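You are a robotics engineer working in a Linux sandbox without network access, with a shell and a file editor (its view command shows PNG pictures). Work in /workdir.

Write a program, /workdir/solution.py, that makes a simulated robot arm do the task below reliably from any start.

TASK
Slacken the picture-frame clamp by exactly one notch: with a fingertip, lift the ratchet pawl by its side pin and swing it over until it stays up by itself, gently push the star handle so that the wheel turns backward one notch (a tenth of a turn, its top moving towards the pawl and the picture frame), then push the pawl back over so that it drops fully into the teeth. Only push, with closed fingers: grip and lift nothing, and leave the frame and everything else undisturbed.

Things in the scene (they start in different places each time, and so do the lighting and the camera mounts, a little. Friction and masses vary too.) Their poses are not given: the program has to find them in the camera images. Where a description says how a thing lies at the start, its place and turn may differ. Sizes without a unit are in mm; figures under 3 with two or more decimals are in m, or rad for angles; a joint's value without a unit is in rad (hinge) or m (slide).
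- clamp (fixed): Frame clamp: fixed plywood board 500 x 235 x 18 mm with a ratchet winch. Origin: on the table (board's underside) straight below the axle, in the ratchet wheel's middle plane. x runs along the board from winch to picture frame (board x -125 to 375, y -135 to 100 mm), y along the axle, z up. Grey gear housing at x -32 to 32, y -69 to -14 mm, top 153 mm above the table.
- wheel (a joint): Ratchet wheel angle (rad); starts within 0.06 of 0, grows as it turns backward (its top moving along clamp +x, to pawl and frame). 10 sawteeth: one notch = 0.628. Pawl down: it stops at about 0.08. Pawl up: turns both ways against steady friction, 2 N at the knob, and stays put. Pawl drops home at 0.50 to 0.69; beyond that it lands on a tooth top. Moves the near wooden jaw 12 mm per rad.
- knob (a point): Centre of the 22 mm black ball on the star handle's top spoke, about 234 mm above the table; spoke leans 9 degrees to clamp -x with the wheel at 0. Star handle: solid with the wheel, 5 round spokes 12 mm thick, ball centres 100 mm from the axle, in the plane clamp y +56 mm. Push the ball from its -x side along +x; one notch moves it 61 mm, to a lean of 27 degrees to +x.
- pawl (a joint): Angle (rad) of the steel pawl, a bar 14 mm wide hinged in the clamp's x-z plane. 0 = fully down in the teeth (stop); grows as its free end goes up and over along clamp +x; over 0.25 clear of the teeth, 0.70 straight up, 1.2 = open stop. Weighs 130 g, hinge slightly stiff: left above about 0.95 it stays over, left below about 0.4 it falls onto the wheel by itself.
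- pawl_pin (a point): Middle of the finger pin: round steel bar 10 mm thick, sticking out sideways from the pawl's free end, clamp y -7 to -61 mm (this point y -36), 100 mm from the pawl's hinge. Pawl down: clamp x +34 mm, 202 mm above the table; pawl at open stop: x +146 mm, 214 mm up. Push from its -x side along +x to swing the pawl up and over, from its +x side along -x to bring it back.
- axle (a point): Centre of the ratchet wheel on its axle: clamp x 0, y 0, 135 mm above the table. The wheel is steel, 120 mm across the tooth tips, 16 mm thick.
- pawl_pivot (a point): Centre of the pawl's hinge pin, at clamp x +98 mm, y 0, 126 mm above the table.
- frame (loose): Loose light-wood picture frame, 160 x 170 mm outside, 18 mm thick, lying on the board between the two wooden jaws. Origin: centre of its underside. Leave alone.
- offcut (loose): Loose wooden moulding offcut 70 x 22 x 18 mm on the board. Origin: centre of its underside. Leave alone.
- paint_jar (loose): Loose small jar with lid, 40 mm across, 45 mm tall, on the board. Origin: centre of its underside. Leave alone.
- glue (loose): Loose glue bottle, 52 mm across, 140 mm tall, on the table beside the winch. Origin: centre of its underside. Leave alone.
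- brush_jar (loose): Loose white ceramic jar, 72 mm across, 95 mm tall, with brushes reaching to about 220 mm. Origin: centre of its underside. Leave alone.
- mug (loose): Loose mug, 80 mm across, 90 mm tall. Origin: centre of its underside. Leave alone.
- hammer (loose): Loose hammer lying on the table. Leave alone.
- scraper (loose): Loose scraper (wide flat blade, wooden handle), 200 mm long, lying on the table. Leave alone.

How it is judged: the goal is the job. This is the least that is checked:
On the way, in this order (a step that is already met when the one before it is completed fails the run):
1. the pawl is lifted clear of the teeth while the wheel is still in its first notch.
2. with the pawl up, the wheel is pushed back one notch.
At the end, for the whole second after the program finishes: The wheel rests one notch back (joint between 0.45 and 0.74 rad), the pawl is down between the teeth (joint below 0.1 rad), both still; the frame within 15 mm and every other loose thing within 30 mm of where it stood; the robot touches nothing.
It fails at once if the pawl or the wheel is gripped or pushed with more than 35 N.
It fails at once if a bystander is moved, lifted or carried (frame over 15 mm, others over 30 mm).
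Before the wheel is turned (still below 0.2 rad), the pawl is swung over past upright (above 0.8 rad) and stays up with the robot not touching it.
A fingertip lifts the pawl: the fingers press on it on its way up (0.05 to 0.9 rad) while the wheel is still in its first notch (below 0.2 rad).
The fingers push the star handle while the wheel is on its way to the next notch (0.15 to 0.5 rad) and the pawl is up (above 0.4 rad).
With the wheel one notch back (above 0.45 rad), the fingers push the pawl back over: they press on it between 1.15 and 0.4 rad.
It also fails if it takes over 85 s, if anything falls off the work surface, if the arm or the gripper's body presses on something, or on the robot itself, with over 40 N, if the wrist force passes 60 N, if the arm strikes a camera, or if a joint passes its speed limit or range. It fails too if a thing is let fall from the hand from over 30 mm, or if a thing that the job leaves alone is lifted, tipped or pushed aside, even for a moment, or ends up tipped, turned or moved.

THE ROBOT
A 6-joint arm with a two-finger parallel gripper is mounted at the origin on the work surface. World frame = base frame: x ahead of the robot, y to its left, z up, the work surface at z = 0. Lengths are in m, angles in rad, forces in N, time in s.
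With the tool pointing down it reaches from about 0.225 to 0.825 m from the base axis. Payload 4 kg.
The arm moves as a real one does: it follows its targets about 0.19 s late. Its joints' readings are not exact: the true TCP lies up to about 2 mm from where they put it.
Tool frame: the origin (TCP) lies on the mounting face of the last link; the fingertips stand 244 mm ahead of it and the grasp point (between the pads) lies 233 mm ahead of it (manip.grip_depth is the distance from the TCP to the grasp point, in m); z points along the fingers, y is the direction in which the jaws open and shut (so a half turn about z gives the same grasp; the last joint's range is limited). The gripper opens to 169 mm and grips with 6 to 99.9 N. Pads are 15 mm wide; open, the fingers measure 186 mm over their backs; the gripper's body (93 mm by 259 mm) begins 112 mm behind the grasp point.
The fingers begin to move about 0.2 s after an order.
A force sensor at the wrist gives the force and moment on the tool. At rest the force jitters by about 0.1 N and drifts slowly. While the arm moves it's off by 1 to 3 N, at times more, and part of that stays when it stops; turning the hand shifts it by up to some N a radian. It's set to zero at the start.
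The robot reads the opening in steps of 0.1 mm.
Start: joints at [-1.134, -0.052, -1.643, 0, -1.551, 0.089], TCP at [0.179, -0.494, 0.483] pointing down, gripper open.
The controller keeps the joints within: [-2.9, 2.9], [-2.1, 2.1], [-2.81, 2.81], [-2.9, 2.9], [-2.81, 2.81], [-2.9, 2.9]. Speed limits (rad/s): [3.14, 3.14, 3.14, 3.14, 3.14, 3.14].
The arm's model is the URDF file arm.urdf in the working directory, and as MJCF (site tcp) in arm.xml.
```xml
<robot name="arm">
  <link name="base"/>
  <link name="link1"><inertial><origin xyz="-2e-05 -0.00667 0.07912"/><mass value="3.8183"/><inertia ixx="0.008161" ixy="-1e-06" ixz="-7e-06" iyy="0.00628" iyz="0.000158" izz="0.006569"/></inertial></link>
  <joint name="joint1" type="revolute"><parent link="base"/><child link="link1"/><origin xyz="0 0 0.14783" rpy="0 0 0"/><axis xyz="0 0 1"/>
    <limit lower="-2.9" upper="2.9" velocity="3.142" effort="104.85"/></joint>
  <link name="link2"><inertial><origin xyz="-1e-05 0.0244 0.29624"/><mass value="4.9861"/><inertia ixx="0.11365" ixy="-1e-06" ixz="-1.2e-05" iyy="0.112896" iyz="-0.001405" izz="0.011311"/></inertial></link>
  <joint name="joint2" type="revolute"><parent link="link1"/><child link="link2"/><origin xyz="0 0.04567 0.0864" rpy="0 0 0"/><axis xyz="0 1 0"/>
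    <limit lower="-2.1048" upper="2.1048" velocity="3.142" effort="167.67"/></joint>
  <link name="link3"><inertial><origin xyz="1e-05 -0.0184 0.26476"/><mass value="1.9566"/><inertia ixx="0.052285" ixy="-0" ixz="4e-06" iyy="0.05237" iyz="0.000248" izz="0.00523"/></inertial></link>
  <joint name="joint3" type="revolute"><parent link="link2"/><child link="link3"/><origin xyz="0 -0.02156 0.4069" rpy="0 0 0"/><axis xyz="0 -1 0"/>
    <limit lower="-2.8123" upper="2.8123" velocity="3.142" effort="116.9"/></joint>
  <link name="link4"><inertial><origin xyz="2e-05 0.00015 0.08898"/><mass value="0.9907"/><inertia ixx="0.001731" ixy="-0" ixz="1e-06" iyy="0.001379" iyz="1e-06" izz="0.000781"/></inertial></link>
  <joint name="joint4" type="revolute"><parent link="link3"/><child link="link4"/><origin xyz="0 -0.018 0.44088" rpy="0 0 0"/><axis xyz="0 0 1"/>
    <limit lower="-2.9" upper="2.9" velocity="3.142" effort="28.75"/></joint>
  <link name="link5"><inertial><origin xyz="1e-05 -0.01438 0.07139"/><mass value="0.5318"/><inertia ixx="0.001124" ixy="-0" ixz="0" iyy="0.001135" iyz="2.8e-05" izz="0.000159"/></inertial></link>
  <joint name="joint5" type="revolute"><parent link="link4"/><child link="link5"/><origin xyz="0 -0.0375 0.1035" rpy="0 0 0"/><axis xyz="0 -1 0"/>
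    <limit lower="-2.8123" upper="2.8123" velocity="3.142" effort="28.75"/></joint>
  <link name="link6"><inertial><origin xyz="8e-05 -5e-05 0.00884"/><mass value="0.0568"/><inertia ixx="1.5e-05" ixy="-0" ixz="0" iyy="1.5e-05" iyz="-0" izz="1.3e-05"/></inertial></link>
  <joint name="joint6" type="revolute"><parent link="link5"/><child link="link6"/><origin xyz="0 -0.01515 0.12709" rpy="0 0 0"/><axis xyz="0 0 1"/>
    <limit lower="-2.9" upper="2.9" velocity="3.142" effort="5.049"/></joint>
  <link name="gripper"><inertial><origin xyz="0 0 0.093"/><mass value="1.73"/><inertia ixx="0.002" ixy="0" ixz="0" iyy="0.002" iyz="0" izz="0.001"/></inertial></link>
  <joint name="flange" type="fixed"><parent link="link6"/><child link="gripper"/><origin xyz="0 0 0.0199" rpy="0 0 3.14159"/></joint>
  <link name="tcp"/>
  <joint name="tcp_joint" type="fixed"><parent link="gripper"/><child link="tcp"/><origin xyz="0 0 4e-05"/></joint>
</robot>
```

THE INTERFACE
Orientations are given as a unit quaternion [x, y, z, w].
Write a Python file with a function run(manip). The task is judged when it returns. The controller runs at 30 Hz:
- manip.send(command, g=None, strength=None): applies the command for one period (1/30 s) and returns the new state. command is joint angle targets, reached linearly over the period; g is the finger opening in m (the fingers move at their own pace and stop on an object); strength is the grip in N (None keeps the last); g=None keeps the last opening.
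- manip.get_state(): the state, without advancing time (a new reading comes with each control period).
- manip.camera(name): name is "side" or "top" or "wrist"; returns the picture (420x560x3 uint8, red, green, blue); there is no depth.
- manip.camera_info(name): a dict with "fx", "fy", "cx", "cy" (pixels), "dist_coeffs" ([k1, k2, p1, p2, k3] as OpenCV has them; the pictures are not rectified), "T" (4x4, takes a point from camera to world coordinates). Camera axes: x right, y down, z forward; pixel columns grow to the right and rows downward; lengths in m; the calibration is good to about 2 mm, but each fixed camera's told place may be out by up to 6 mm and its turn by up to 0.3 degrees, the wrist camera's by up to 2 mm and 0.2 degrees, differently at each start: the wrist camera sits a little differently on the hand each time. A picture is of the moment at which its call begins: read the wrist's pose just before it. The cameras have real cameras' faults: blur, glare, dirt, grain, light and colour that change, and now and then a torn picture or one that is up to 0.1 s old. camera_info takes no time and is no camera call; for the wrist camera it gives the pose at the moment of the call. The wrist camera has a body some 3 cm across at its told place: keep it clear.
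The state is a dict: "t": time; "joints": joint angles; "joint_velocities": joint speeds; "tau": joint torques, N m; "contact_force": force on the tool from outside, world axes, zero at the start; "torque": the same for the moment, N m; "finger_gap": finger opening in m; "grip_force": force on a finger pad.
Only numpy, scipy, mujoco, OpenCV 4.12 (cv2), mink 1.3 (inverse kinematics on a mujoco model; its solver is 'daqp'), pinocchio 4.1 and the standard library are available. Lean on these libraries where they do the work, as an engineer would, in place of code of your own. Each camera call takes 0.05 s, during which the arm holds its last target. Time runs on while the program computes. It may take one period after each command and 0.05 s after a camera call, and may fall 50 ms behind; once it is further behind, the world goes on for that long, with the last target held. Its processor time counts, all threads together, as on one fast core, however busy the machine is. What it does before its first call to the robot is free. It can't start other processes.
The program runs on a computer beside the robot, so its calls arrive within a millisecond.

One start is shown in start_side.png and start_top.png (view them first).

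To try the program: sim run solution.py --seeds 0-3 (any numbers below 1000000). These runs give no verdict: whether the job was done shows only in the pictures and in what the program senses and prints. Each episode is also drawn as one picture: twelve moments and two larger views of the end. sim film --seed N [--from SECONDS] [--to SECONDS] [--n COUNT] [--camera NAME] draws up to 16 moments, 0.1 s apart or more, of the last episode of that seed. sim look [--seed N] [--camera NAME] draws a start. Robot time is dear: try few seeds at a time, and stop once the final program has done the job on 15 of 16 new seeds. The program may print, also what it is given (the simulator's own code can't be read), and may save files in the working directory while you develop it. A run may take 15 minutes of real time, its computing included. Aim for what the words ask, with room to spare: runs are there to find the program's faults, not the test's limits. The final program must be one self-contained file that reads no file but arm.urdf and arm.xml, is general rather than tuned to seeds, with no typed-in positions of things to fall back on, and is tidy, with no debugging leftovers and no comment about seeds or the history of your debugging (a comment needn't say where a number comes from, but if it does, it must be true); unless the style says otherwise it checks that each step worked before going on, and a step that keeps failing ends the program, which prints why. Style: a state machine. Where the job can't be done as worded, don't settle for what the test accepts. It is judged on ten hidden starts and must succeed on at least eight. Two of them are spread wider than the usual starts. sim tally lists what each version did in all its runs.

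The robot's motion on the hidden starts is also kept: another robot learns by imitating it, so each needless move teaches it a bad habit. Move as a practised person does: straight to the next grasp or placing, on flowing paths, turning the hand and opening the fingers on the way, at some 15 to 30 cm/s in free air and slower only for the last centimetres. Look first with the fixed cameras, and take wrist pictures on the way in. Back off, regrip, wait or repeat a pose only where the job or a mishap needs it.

```bash
cd /workdir; ls -la; cat arm.xml; sim --help; nproc
```

View /workdir/start_side.png

View /workdir/start_top.png

```text
total 572
drwxr-xr-x  3 agent agent   4096 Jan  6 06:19 .
drwxr-xr-x 23 root  root    4096 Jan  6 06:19 ..
-rw-r--r--  1 agent agent   3040 Jan  1  1970 arm.urdf
-rw-r--r--  1 agent agent   2084 Jan  1  1970 arm.xml
drwxr-xr-x  2 agent agent   4096 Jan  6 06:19 pics
-rw-r--r--  1 agent agent 285852 Jan  1  1970 start_side.png
-rw-r--r--  1 agent agent 278477 Jan  1  1970 start_top.png
<mujoco model="arm">
  <compiler angle="radian" eulerseq="XYZ"/>
  <worldbody>
    <body name="link1" pos="0 0 0.14783" euler="0 0 0">
      <joint name="joint1" axis="0 0 1" range="-2.9 2.9" armature="0.595"/>
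      <inertial pos="-2e-05 -0.00667 0.07912" mass="3.8183" fullinertia="0.008161 0.00628 0.006569 -1e-06 -7e-06 0.000158"/>
      <body name="link2" pos="0 0.04567 0.0864" euler="0 0 0">
        <joint name="joint2" axis="0 1 0" range="-2.1048 2.1048" armature="1.03"/>
        <inertial pos="-1e-05 0.0244 0.29624" mass="4.9861" fullinertia="0.11365 0.112896 0.011311 -1e-06 -1.2e-05 -0.001405"/>
        <body name="link3" pos="0 -0.02156 0.4069" euler="0 0 0">
          <joint name="joint3" axis="0 -1 0" range="-2.8123 2.8123" armature="0.488"/>
          <inertial pos="1e-05 -0.0184 0.26476" mass="1.9566" fullinertia="0.052285 0.05237 0.00523 -0 4e-06 0.000248"/>
          <body name="link4" pos="0 -0.018 0.44088" euler="0 0 0">
            <joint name="joint4" axis="0 0 1" range="-2.9 2.9" armature="0.0502"/>
            <inertial pos="2e-05 0.00015 0.08898" mass="0.9907" fullinertia="0.001731 0.001379 0.000781 -0 1e-06 1e-06"/>
            <body name="link5" pos="0 -0.0375 0.1035" euler="0 0 0">
              <joint name="joint5" axis="0 -1 0" range="-2.8123 2.8123" armature="0.0492"/>
              <inertial pos="1e-05 -0.01438 0.07139" mass="0.5318" fullinertia="0.001124 0.001135 0.000159 -0 0 2.8e-05"/>
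              <body name="link6" pos="0 -0.01515 0.12709" euler="0 0 0">
                <joint name="joint6" axis="0 0 1" range="-2.9 2.9" armature="0.00808"/>
                <inertial pos="8e-05 -5e-05 0.00884" mass="0.0568" fullinertia="1.5e-05 1.5e-05 1.3e-05 -0 0 -0"/>
                <body name="gripper" pos="0 0 0.0199" euler="0 0 3.14159">
                  <inertial pos="0 0 0.093" mass="1.73" diaginertia="0.002 0.002 0.001"/>
                  <site name="tcp" pos="0 0 4e-05"/>
                </body>
              </body>
            </body>
          </body>
        </body>
      </body>
    </body>
  </worldbody>
</mujoco>usage: sim [-h] {run,look,film,tally} ...

positional arguments:
  {run,look,film,tally}

options:
  -h, --help            show this help message and exit
4
```

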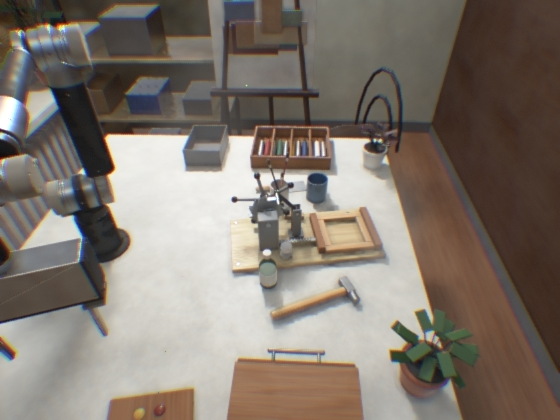

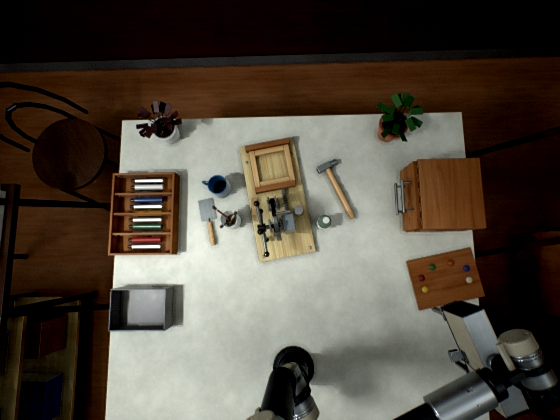

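```bash
cd /workdir; sim run --help; sim look --help; sim film --help; sim tally --help; ls pics; python3 -c "
import cv2
for n,(x,y) in dict(side=(300,220),top=(275,200)).items():
    im=cv2.imread(f'start_{n}.png'); c=im[y-80:y+80,x-100:x+100]; cv2.imwrite(f'/tmp/{n}.png',cv2.resize(c,None,fx=5,fy=5,interpolation=cv2.INTER_CUBIC))
"
```

View /tmp/side.png

View /tmp/top.png

```text
usage: sim run [-h] [--seeds SEEDS] [--film] program

positional arguments:
  program

options:
  -h, --help     show this help message and exit
  --seeds SEEDS
  --film
usage: sim look [-h] [--seed SEED] [--camera CAMERA]

options:
  -h, --help       show this help message and exit
  --seed SEED
  --camera CAMERA
usage: sim film [-h] [--seed SEED] [--from START] [--to STOP] [--n N]
                [--camera CAMERA]

options:
  -h, --help       show this help message and exit
  --seed SEED
  --from START
  --to STOP
  --n N
  --camera CAMERA
usage: sim tally [-h] [program]

positional arguments:
  program

options:
  -h, --help  show this help message and exit
```

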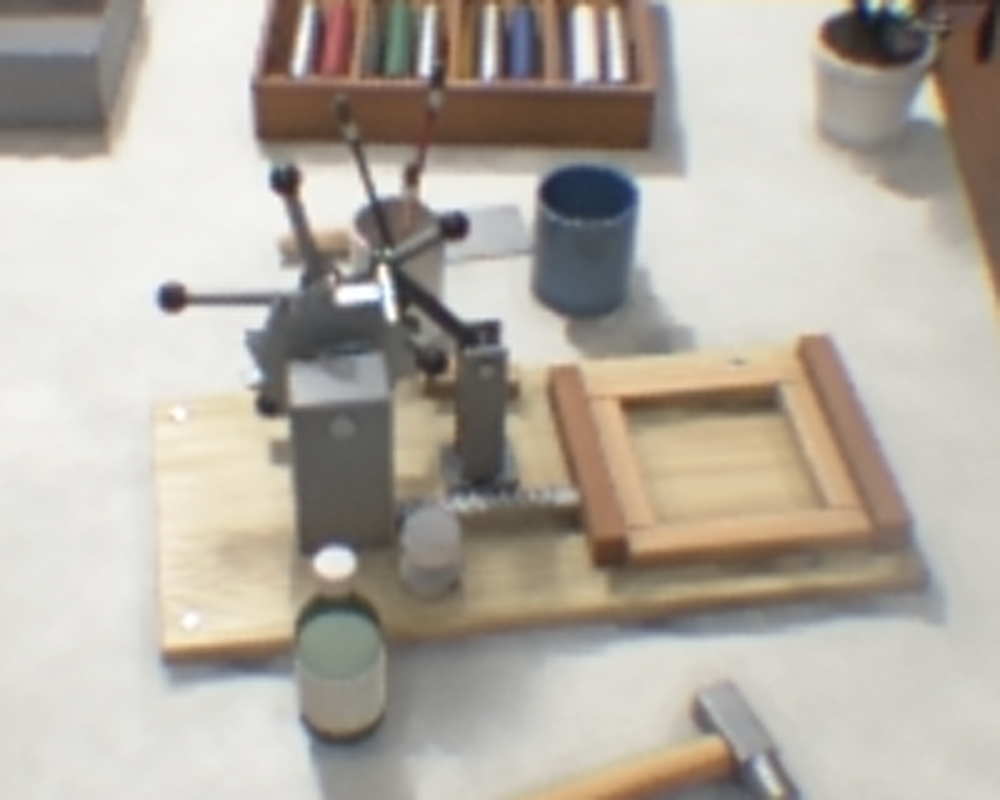

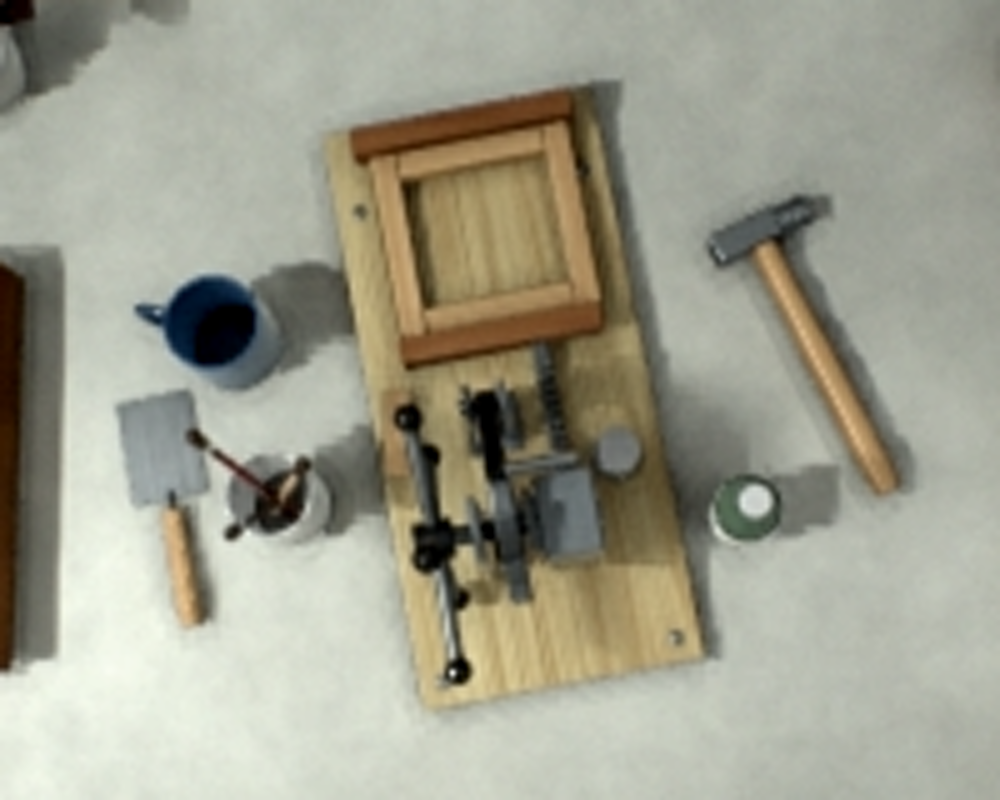

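```bash
cd /workdir; for s in 1 2 3; do sim look --seed $s; done; sim look --seed 1 --camera wrist; ls pics
```

```text
picture: /workdir/pics/look_1.png
picture: /workdir/pics/look_2.png
picture: /workdir/pics/look_3.png
picture: /workdir/pics/look_4.png
look_1.png
look_2.png
look_3.png
look_4.png
```

View /workdir/pics/look_1.png

View /workdir/pics/look_2.png

View /workdir/pics/look_4.png

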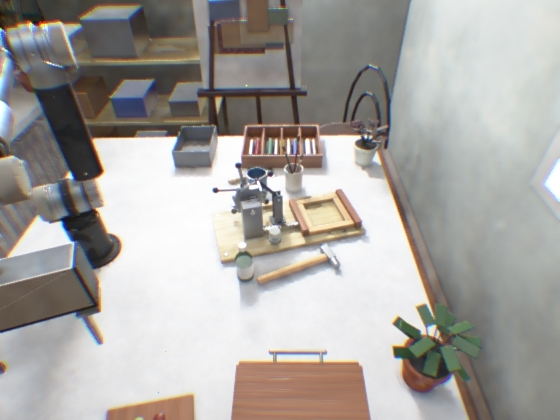

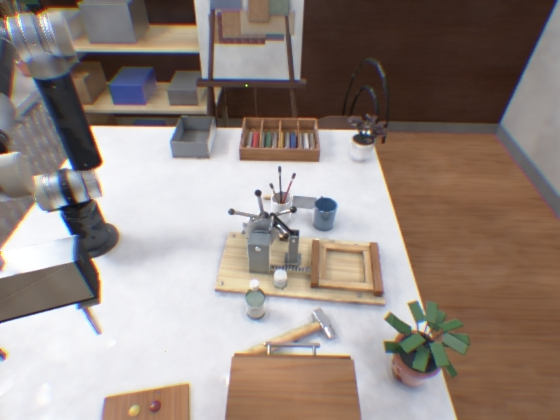

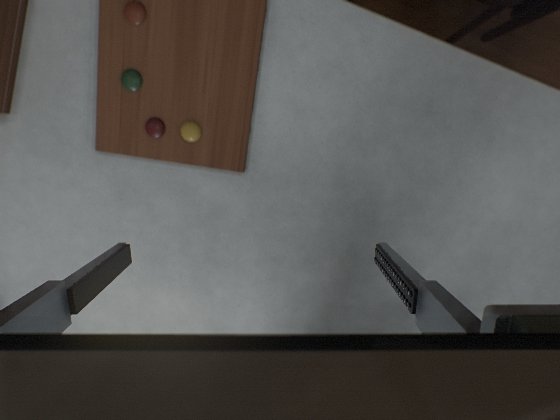

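```bash
cd /workdir; mkdir -p data; cat > probe0.py <<'E'
import numpy as np, pickle, time, os
def run(manip):
    d={}
    for n in ('side','top','wrist'):
        d[n]=([manip.camera(n) for _ in range(2)],manip.camera_info(n))
    d['state']=manip.get_state()
    k=len([f for f in os.listdir('data') if f.startswith('p0')])
    pickle.dump(d,open(f'data/p0_{time.time_ns()}.pkl','wb'))
    np.set_printoptions(precision=4,suppress=True)
    for n in ('side','top','wrist'): print(n,d[n][1])
    print(d['state'],manip.grip_depth,[a for a in dir(manip) if a[0]!='_'])
E
sim run probe0.py --seeds 0-1; ls data pics
```

```text
seed 0: ran (1.6 s)
  peaks (forces smoothed over 0.04 s; joint_speed as a share of its limit): {'wrist_N': 0.02, 'joint_speed': 0.0}
  printed:
    side {'fx': 376.80125, 'fy': 376.74, 'cx': 274.90625, 'cy': 213.9625, 'dist_coeffs': array([-0.0498,  0.0519, -0.0003,  0.0008, -0.0152]), 'T': array([[ 0.9993,  0.0298, -0.024 ,  0.6342],
           [ 0.0377, -0.6551,  0.7546, -0.8605],
           [ 0.0068, -0.755 , -0.6557,  0.8983],
           [ 0.    ,  0.    ,  0.    ,  1.    ]])}
    top {'fx': 304.71000000000004, 'fy': 304.71000000000004, 'cx': 283.59499999999997, 'cy': 213.175, 'dist_coeffs': array([0., 0., 0., 0., 0.]), 'T': array([[-0.0073, -0.9911,  0.1329,  0.4542],
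           [-1.    ,  0.007 , -0.0029, -0.0012],
           [ 0.0019, -0.1329, -0.9911,  1.2842],
           [ 0.    ,  0.    ,  0.    ,  1.    ]])}
    wrist {'fx': 343.5075, 'fy': 342.60625, 'cx': 277.67125000000004, 'cy': 212.4225, 'dist_coeffs': array([-0.0511,  0.0548, -0.    ,  0.0004, -0.0177]), 'T': array([[-0.94  , -0.3313, -0.0815,  0.1927],
           [-0.3412,  0.9101,  0.2353, -0.5789],
           [-0.0038,  0.249 , -0.9685,  0.4596],
           [ 0.    ,  0.    ,  0.    ,  1.    ]])}
    {'t': 0.3, 'joints': array([-1.1346, -0.0525, -1.6453,  0.0035, -1.5506,  0.0888]), 'joint_velocities': array([-0.001 ,  0.0024,  0.0014, -0.0039, -0.0007,  0.0018]), 'tau': array([  0.0051, -24.6925,  22.217 ,  -1.3781,   0.0065,   0.1001]), 'contact_force': array([-0.1222,  0.0219, -0.0802]), 'torque': array([ 0.0199, -0.0033, -0.0008]), 'grip_force': 0.0, 'finger_gap': 0.169053} 0.2327 ['IKError', 'camera', 'camera_info', 'get_state', 'grip_depth', 'send']
seed 1: ran (1.6 s)
  peaks (forces smoothed over 0.04 s; joint_speed as a share of its limit): {'wrist_N': 0.02, 'joint_speed': 0.0}
  printed:
    side {'fx': 376.80125, 'fy': 376.74, 'cx': 274.90625, 'cy': 213.9625, 'dist_coeffs': array([-0.0498,  0.0519, -0.0003,  0.0008, -0.0152]), 'T': array([[ 0.9997, -0.0064, -0.0248,  0.6337],
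           [ 0.0143, -0.6654,  0.7464, -0.8461],
           [-0.0213, -0.7465, -0.6651,  0.9127],
           [ 0.    ,  0.    ,  0.    ,  1.    ]])}
    top {'fx': 304.71000000000004, 'fy': 304.71000000000004, 'cx': 283.59499999999997, 'cy': 213.175, 'dist_coeffs': array([0., 0., 0., 0., 0.]), 'T': array([[-0.02  , -0.9897,  0.1419,  0.4367],
           [-0.9998,  0.0203,  0.0007,  0.0094],
           [-0.0036, -0.1418, -0.9899,  1.3052],
           [ 0.    ,  0.    ,  0.    ,  1.    ]])}
    wrist {'fx': 343.5075, 'fy': 342.60625, 'cx': 277.67125000000004, 'cy': 212.4225, 'dist_coeffs': array([-0.0511,  0.0548, -0.    ,  0.0004, -0.0177]), 'T': array([[-0.94  , -0.3313, -0.0815,  0.1927],
           [-0.3412,  0.9101,  0.2353, -0.5789],
           [-0.0038,  0.249 , -0.9685,  0.4596],
           [ 0.    ,  0.    ,  0.    ,  1.    ]])}
    {'t': 0.3, 'joints': array([-1.1346, -0.0525, -1.6453,  0.0035, -1.5506,  0.0888]), 'joint_velocities': array([ 0.002 , -0.0006, -0.0013,  0.0006,  0.0004, -0.0001]), 'tau': array([  0.0152, -24.6507,  22.1603,  -1.3354,  -0.0212,   0.1309]), 'contact_force': array([-0.1777, -0.15  ,  0.0066]), 'torque': array([ 0.0081, -0.0027,  0.0018]), 'grip_force': 0.0, 'finger_gap': 0.169053} 0.2327 ['IKError', 'camera', 'camera_info', 'get_state', 'grip_depth', 'send']
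2 run
data:
p0_1799216438383044031.pkl
p0_1799216439182319253.pkl

pics:
look_1.png
look_2.png
look_3.png
look_4.png
```

```bash
cd /workdir; sim run probe0.py --seeds 2-15 | grep seed; cat > /tmp/mont.py <<'E'
import pickle,glob,cv2,numpy as np
fs=sorted(glob.glob('data/p0*'))
for n,(x,y) in dict(side=(300,230),top=(285,195)).items():
    t=[cv2.resize(pickle.load(open(f,'rb'))[n][0][0][y-100:y+100,x-130:x+130,::-1],None,fx=1.7,fy=1.7,interpolation=cv2.INTER_CUBIC) for f in fs]
    cv2.imwrite(f'/tmp/{n}.png',np.vstack([np.hstack(t[i:i+4]) for i in range(0,16,4)]))
import mujoco
m=mujoco.MjModel.from_xml_path('arm.xml');d=mujoco.MjData(m)
D=pickle.load(open(fs[0],'rb'));d.qpos[:]=D['state']['joints'];mujoco.mj_forward(m,d)
T=np.eye(4);T[:3,:3]=d.site_xmat[0].reshape(3,3);T[:3,3]=d.site_xpos[0]
np.set_printoptions(precision=4,suppress=True)
print(T);print(np.linalg.inv(T)@D['wrist'][1]['T'])
E
python3 /tmp/mont.py
```

View /tmp/side.png

View /tmp/top.png

```text
seed 2: ran (1.6 s)
seed 3: ran (1.6 s)
seed 4: ran (1.6 s)
seed 5: ran (1.6 s)
seed 6: ran (1.6 s)
seed 7: ran (1.6 s)
seed 8: ran (1.6 s)
seed 9: ran (1.6 s)
seed 10: ran (1.6 s)
seed 11: ran (1.6 s)
seed 12: ran (1.6 s)
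seed 13: ran (1.6 s)
seed 14: ran (1.6 s)
seed 15: ran (1.6 s)
[[ 0.3404 -0.9403  0.0025  0.1791]
 [-0.9403 -0.3404  0.0031 -0.4931]
 [-0.0021 -0.0034 -1.      0.4814]
 [ 0.      0.      0.      1.    ]]
[[ 0.0009 -0.969  -0.247   0.0853]
 [ 1.      0.0009 -0.0002  0.0164]
 [ 0.0005 -0.247   0.969   0.0215]
 [ 0.      0.      0.      1.    ]]
```

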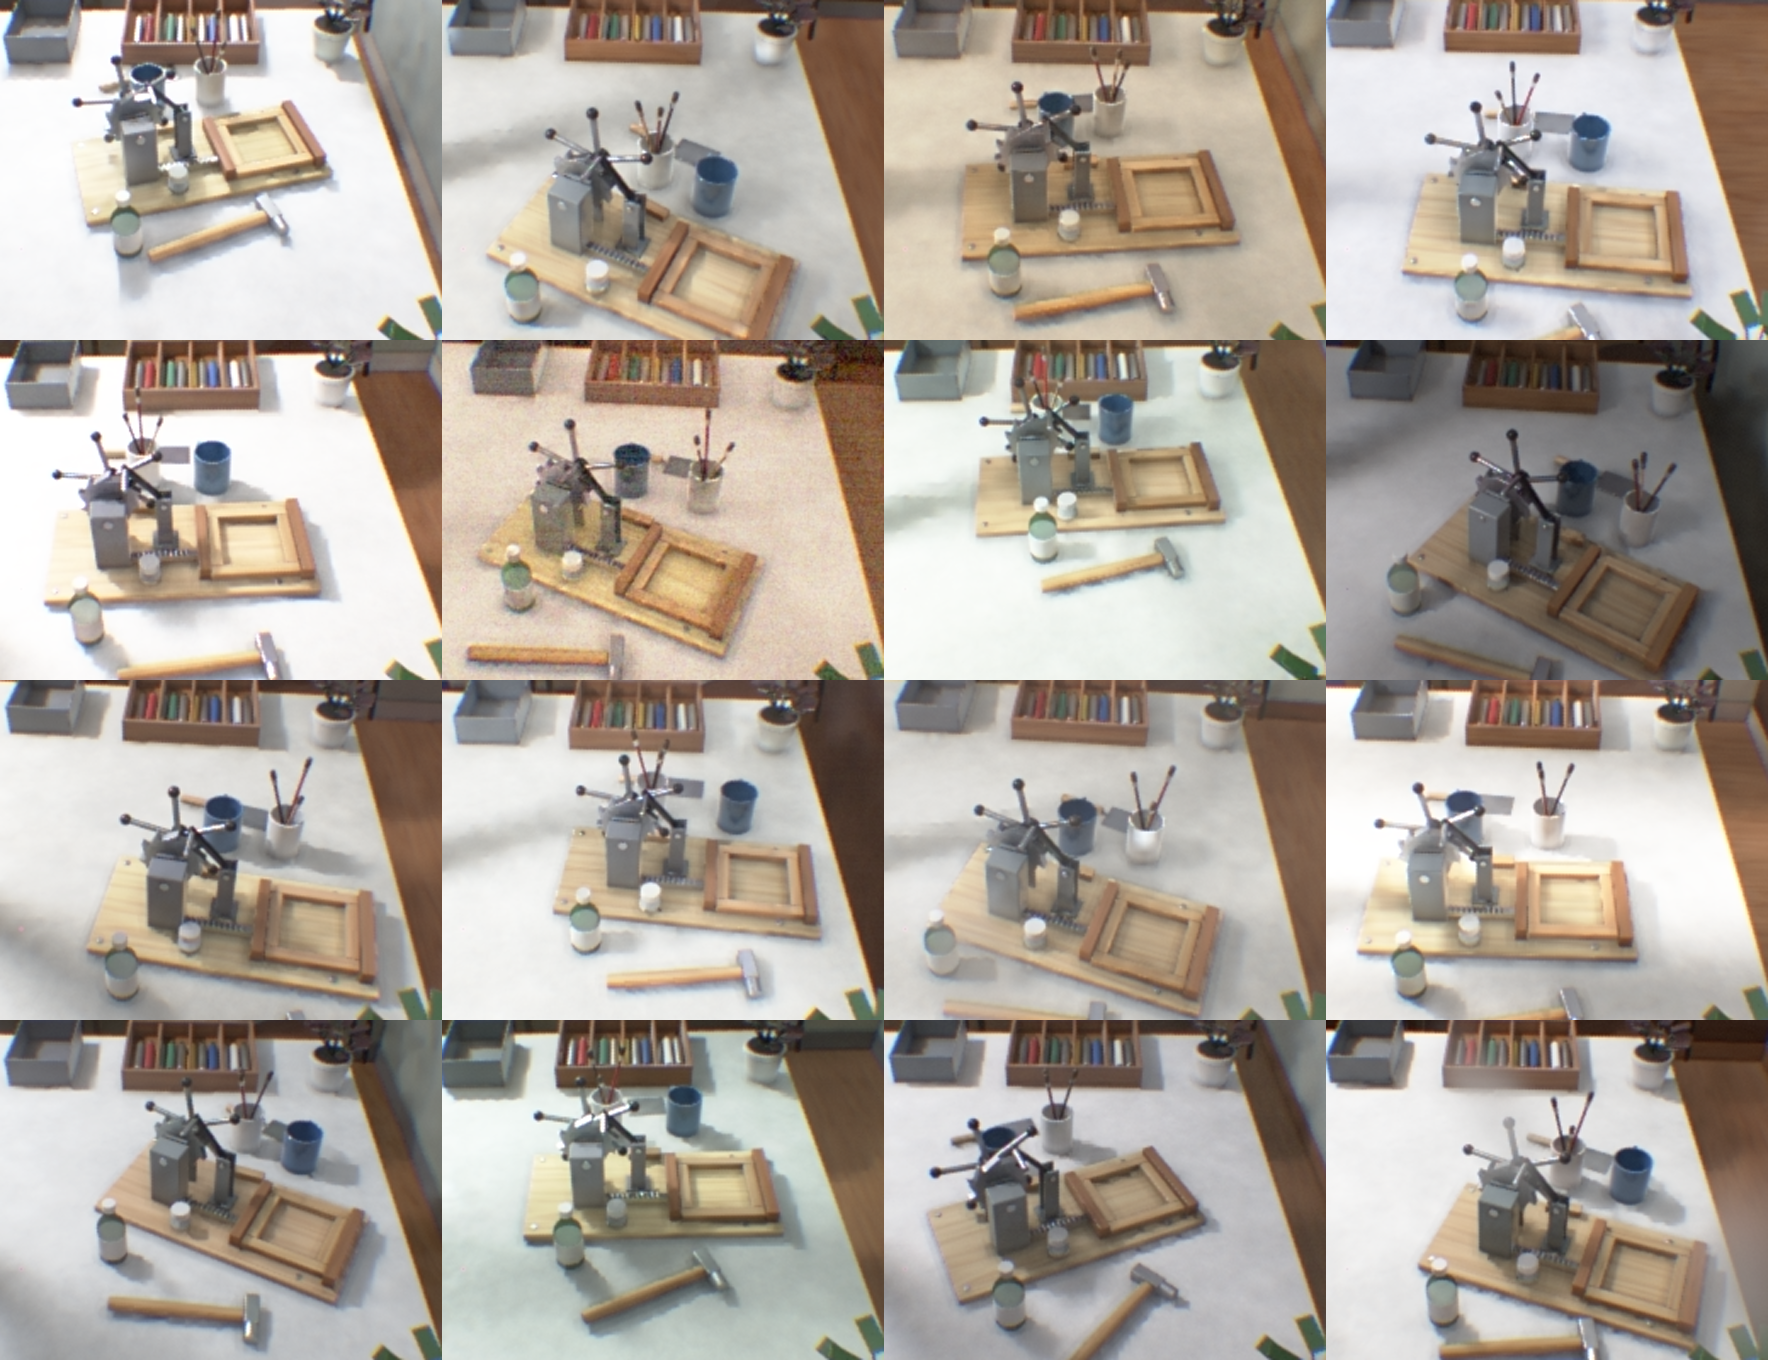

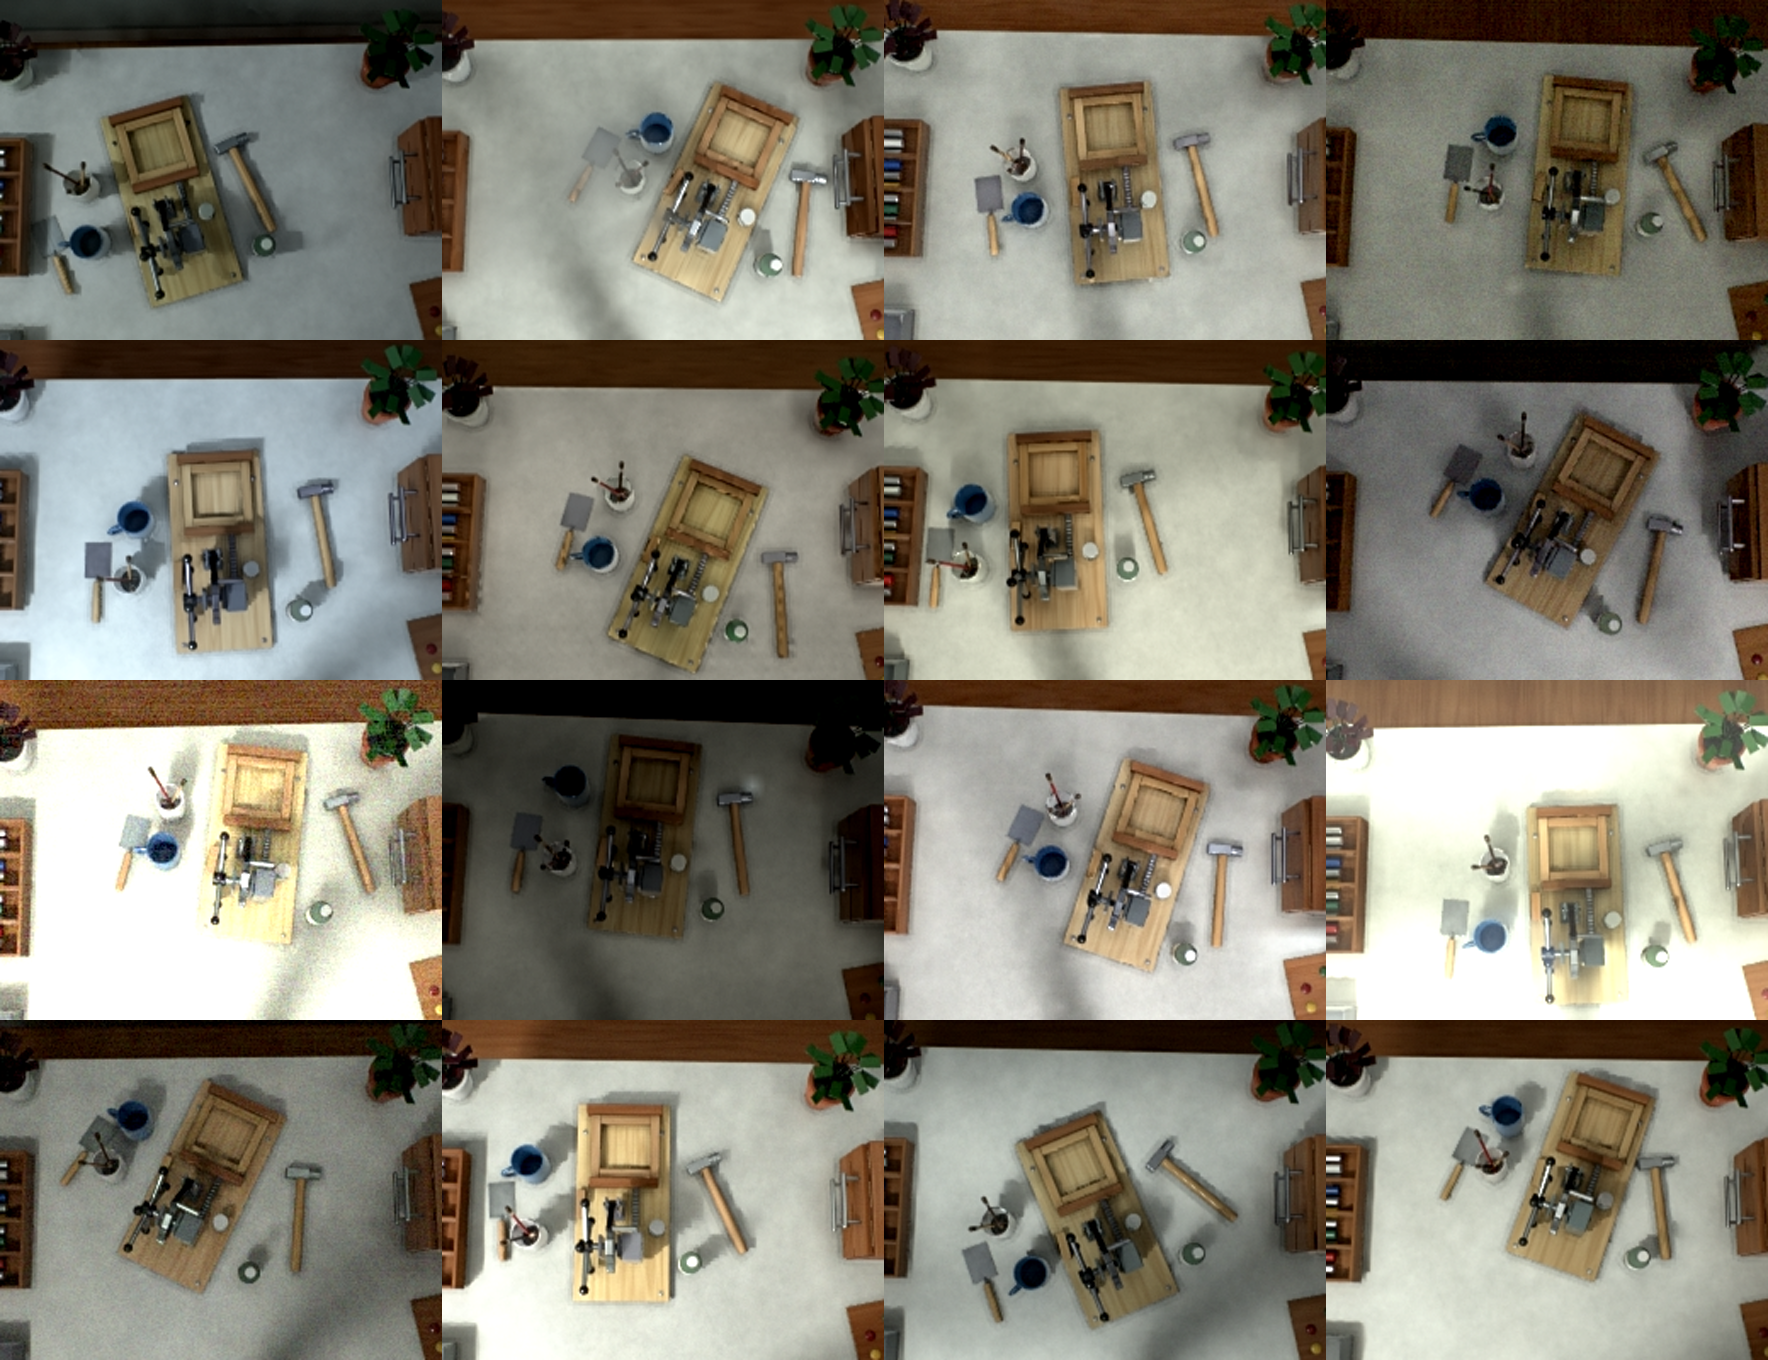

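```bash
cd /workdir; cat > coarse.py <<'E'
import numpy as np, cv2
def project(info,P):
    T=info['T']; c=(P-T[:3,3])@T[:3,:3]
    x,y=c[...,0]/c[...,2],c[...,1]/c[...,2]
    k1,k2,p1,p2,k3=info['dist_coeffs']; r=x*x+y*y; s=1+r*(k1+r*(k2+r*k3))
    return np.stack([info['fx']*(x*s+2*p1*x*y+p2*(r+2*x*x))+info['cx'],info['fy']*(y*s+p1*(r+2*y*y)+2*p2*x*y)+info['cy']],-1)
CELL=0.008
def plan(img,info):
    xs=np.arange(0.0,1.3,CELL); ys=np.arange(-0.65,0.65,CELL)
    X,Y=np.meshgrid(xs,ys); uv=project(info,np.stack([X,Y,np.full_like(X,.018)],-1)).astype(np.float32)
    im=cv2.remap(cv2.GaussianBlur(img.astype(np.float32),(0,0),1),uv[...,0],uv[...,1],cv2.INTER_LINEAR,borderMode=cv2.BORDER_REPLICATE)
    L=np.log(im+4)
    w=(L[...,0]+L[...,1])/2-L[...,2]
    mid=(abs(X-.55)<.35)&(abs(Y)<.4)
    w-=np.median(w[mid])
    return xs,ys,np.clip(w/.3,0,1)
def find(views):
    maps=[plan(*v) for v in views]; xs,ys,_=maps[0]
    w=np.mean([m[2] for m in maps],0).astype(np.float32)
    g=np.arange(-40,41)*CELL; U,V=np.meshgrid(g,g); best=[]
    for a in np.radians(np.arange(-180,180,3)):
        x=np.cos(a)*U+np.sin(a)*V+.125; y=-np.sin(a)*U+np.cos(a)*V-.0175
        d=np.maximum(abs(x-.125)-.25,abs(y+.0175)-.1175)
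        t=(d<0)*1.0-((d>0)&(d<.035))*1.0
        t[(x>-.05)&(x<.13)&(y>-.07)&(y<.07)]=-.3
        s=cv2.matchTemplate(w,t.astype(np.float32),cv2.TM_CCORR)/t.clip(0).sum()
        _,m,_,(i,j)=cv2.minMaxLoc(s)
        c=np.array([xs[i+40],ys[j+40]])-np.array([[np.cos(a),-np.sin(a)],[np.sin(a),np.cos(a)]])@[.125,-.0175]
        best.append((m,*c,a))
    best=np.array(best); b=best[best[:,0].argmax()]
    return b,best[np.cos(best[:,3]-b[3])<.8,0].max(),w
if __name__=='__main__':
    import pickle,glob,time
    o=[]
    for f in sorted(glob.glob('data/p0*')):
        D=pickle.load(open(f,'rb')); t=time.time()
        b,s,w=find([(D[n][0][0],D[n][1]) for n in('top','side')]);print(b.round(3),round(s,3),round(time.time()-t,2),[find([(D[n][0][0],D[n][1])])[0].round(3) for n in('top','side')]);o.append(w)
    cv2.imwrite('/tmp/a.png',255*np.vstack([np.hstack(o[i:i+4]) for i in range(0,16,4)]))
E
python3 coarse.py
```

View /tmp/a.png

```text
[0.654 0.507 0.111 0.262] 0.51 0.06 [array([0.85 , 0.507, 0.119, 0.262]), array([0.621, 0.515, 0.095, 0.262])]
[ 0.699  0.549 -0.079 -0.419] 0.523 0.04 [array([ 0.808,  0.549, -0.079, -0.419]), array([ 0.636,  0.541, -0.087, -0.419])]
[0.77  0.53  0.002 0.105] 0.597 0.04 [array([0.85 , 0.53 , 0.002, 0.105]), array([ 0.71 ,  0.53 , -0.006,  0.105])]
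[ 0.772  0.58  -0.074 -0.052] 0.625 0.04 [array([ 0.814,  0.58 , -0.074, -0.052]), array([ 0.733,  0.572, -0.074, -0.052])]
[0.733 0.466 0.009 0.052] 0.551 0.04 [array([0.855, 0.466, 0.009, 0.052]), array([0.632, 0.466, 0.001, 0.052])]
[ 0.762  0.466  0.003 -0.367] 0.612 0.04 [array([ 0.848,  0.466,  0.011, -0.367]), array([ 0.693,  0.466,  0.003, -0.367])]
[0.764 0.522 0.153 0.052] 0.606 0.04 [array([0.823, 0.53 , 0.153, 0.052]), array([0.722, 0.522, 0.138, 0.105])]
[ 0.781  0.585 -0.002 -0.471] 0.602 0.04 [array([ 0.84 ,  0.585, -0.002, -0.471]), array([ 0.723,  0.585, -0.002, -0.471])]
[ 0.648  0.606 -0.06  -0.105] 0.49 0.04 [array([ 0.678,  0.623, -0.053, -0.157]), array([ 0.665,  0.598, -0.068, -0.105])]
[ 0.713  0.614  0.052 -0.105] 0.54 0.04 [array([ 0.825,  0.614,  0.06 , -0.105]), array([ 0.654,  0.612,  0.038, -0.052])]
[ 0.696  0.532 -0.049 -0.262] 0.509 0.04 [array([ 0.813,  0.535, -0.043, -0.314]), array([ 0.597,  0.524, -0.041, -0.262])]
[ 0.656  0.442 -0.047  0.052] 0.47 0.04 [array([ 0.698,  0.442, -0.047,  0.052]), array([ 0.63 ,  0.45 , -0.055,  0.052])]
[ 0.742  0.609  0.118 -0.471] 0.581 0.04 [array([ 0.826,  0.617,  0.118, -0.471]), array([ 0.706,  0.593,  0.118, -0.471])]
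[0.737 0.547 0.104 0.   ] 0.576 0.04 [array([0.818, 0.547, 0.112, 0.   ]), array([0.699, 0.538, 0.097, 0.052])]
[ 0.752  0.487 -0.021  0.419] 0.575 0.04 [array([ 0.838,  0.487, -0.021,  0.419]), array([ 0.713,  0.495, -0.029,  0.419])]
[ 0.757  0.623 -0.019 -0.314] 0.601 0.04 [array([ 0.844,  0.623, -0.019, -0.314]), array([ 0.703,  0.615, -0.027, -0.314])]
[ WARN:0@1.982] global loadsave.cpp:1063 imwrite_ Unsupported depth image for selected encoder is fallbacked to CV_8U.
```

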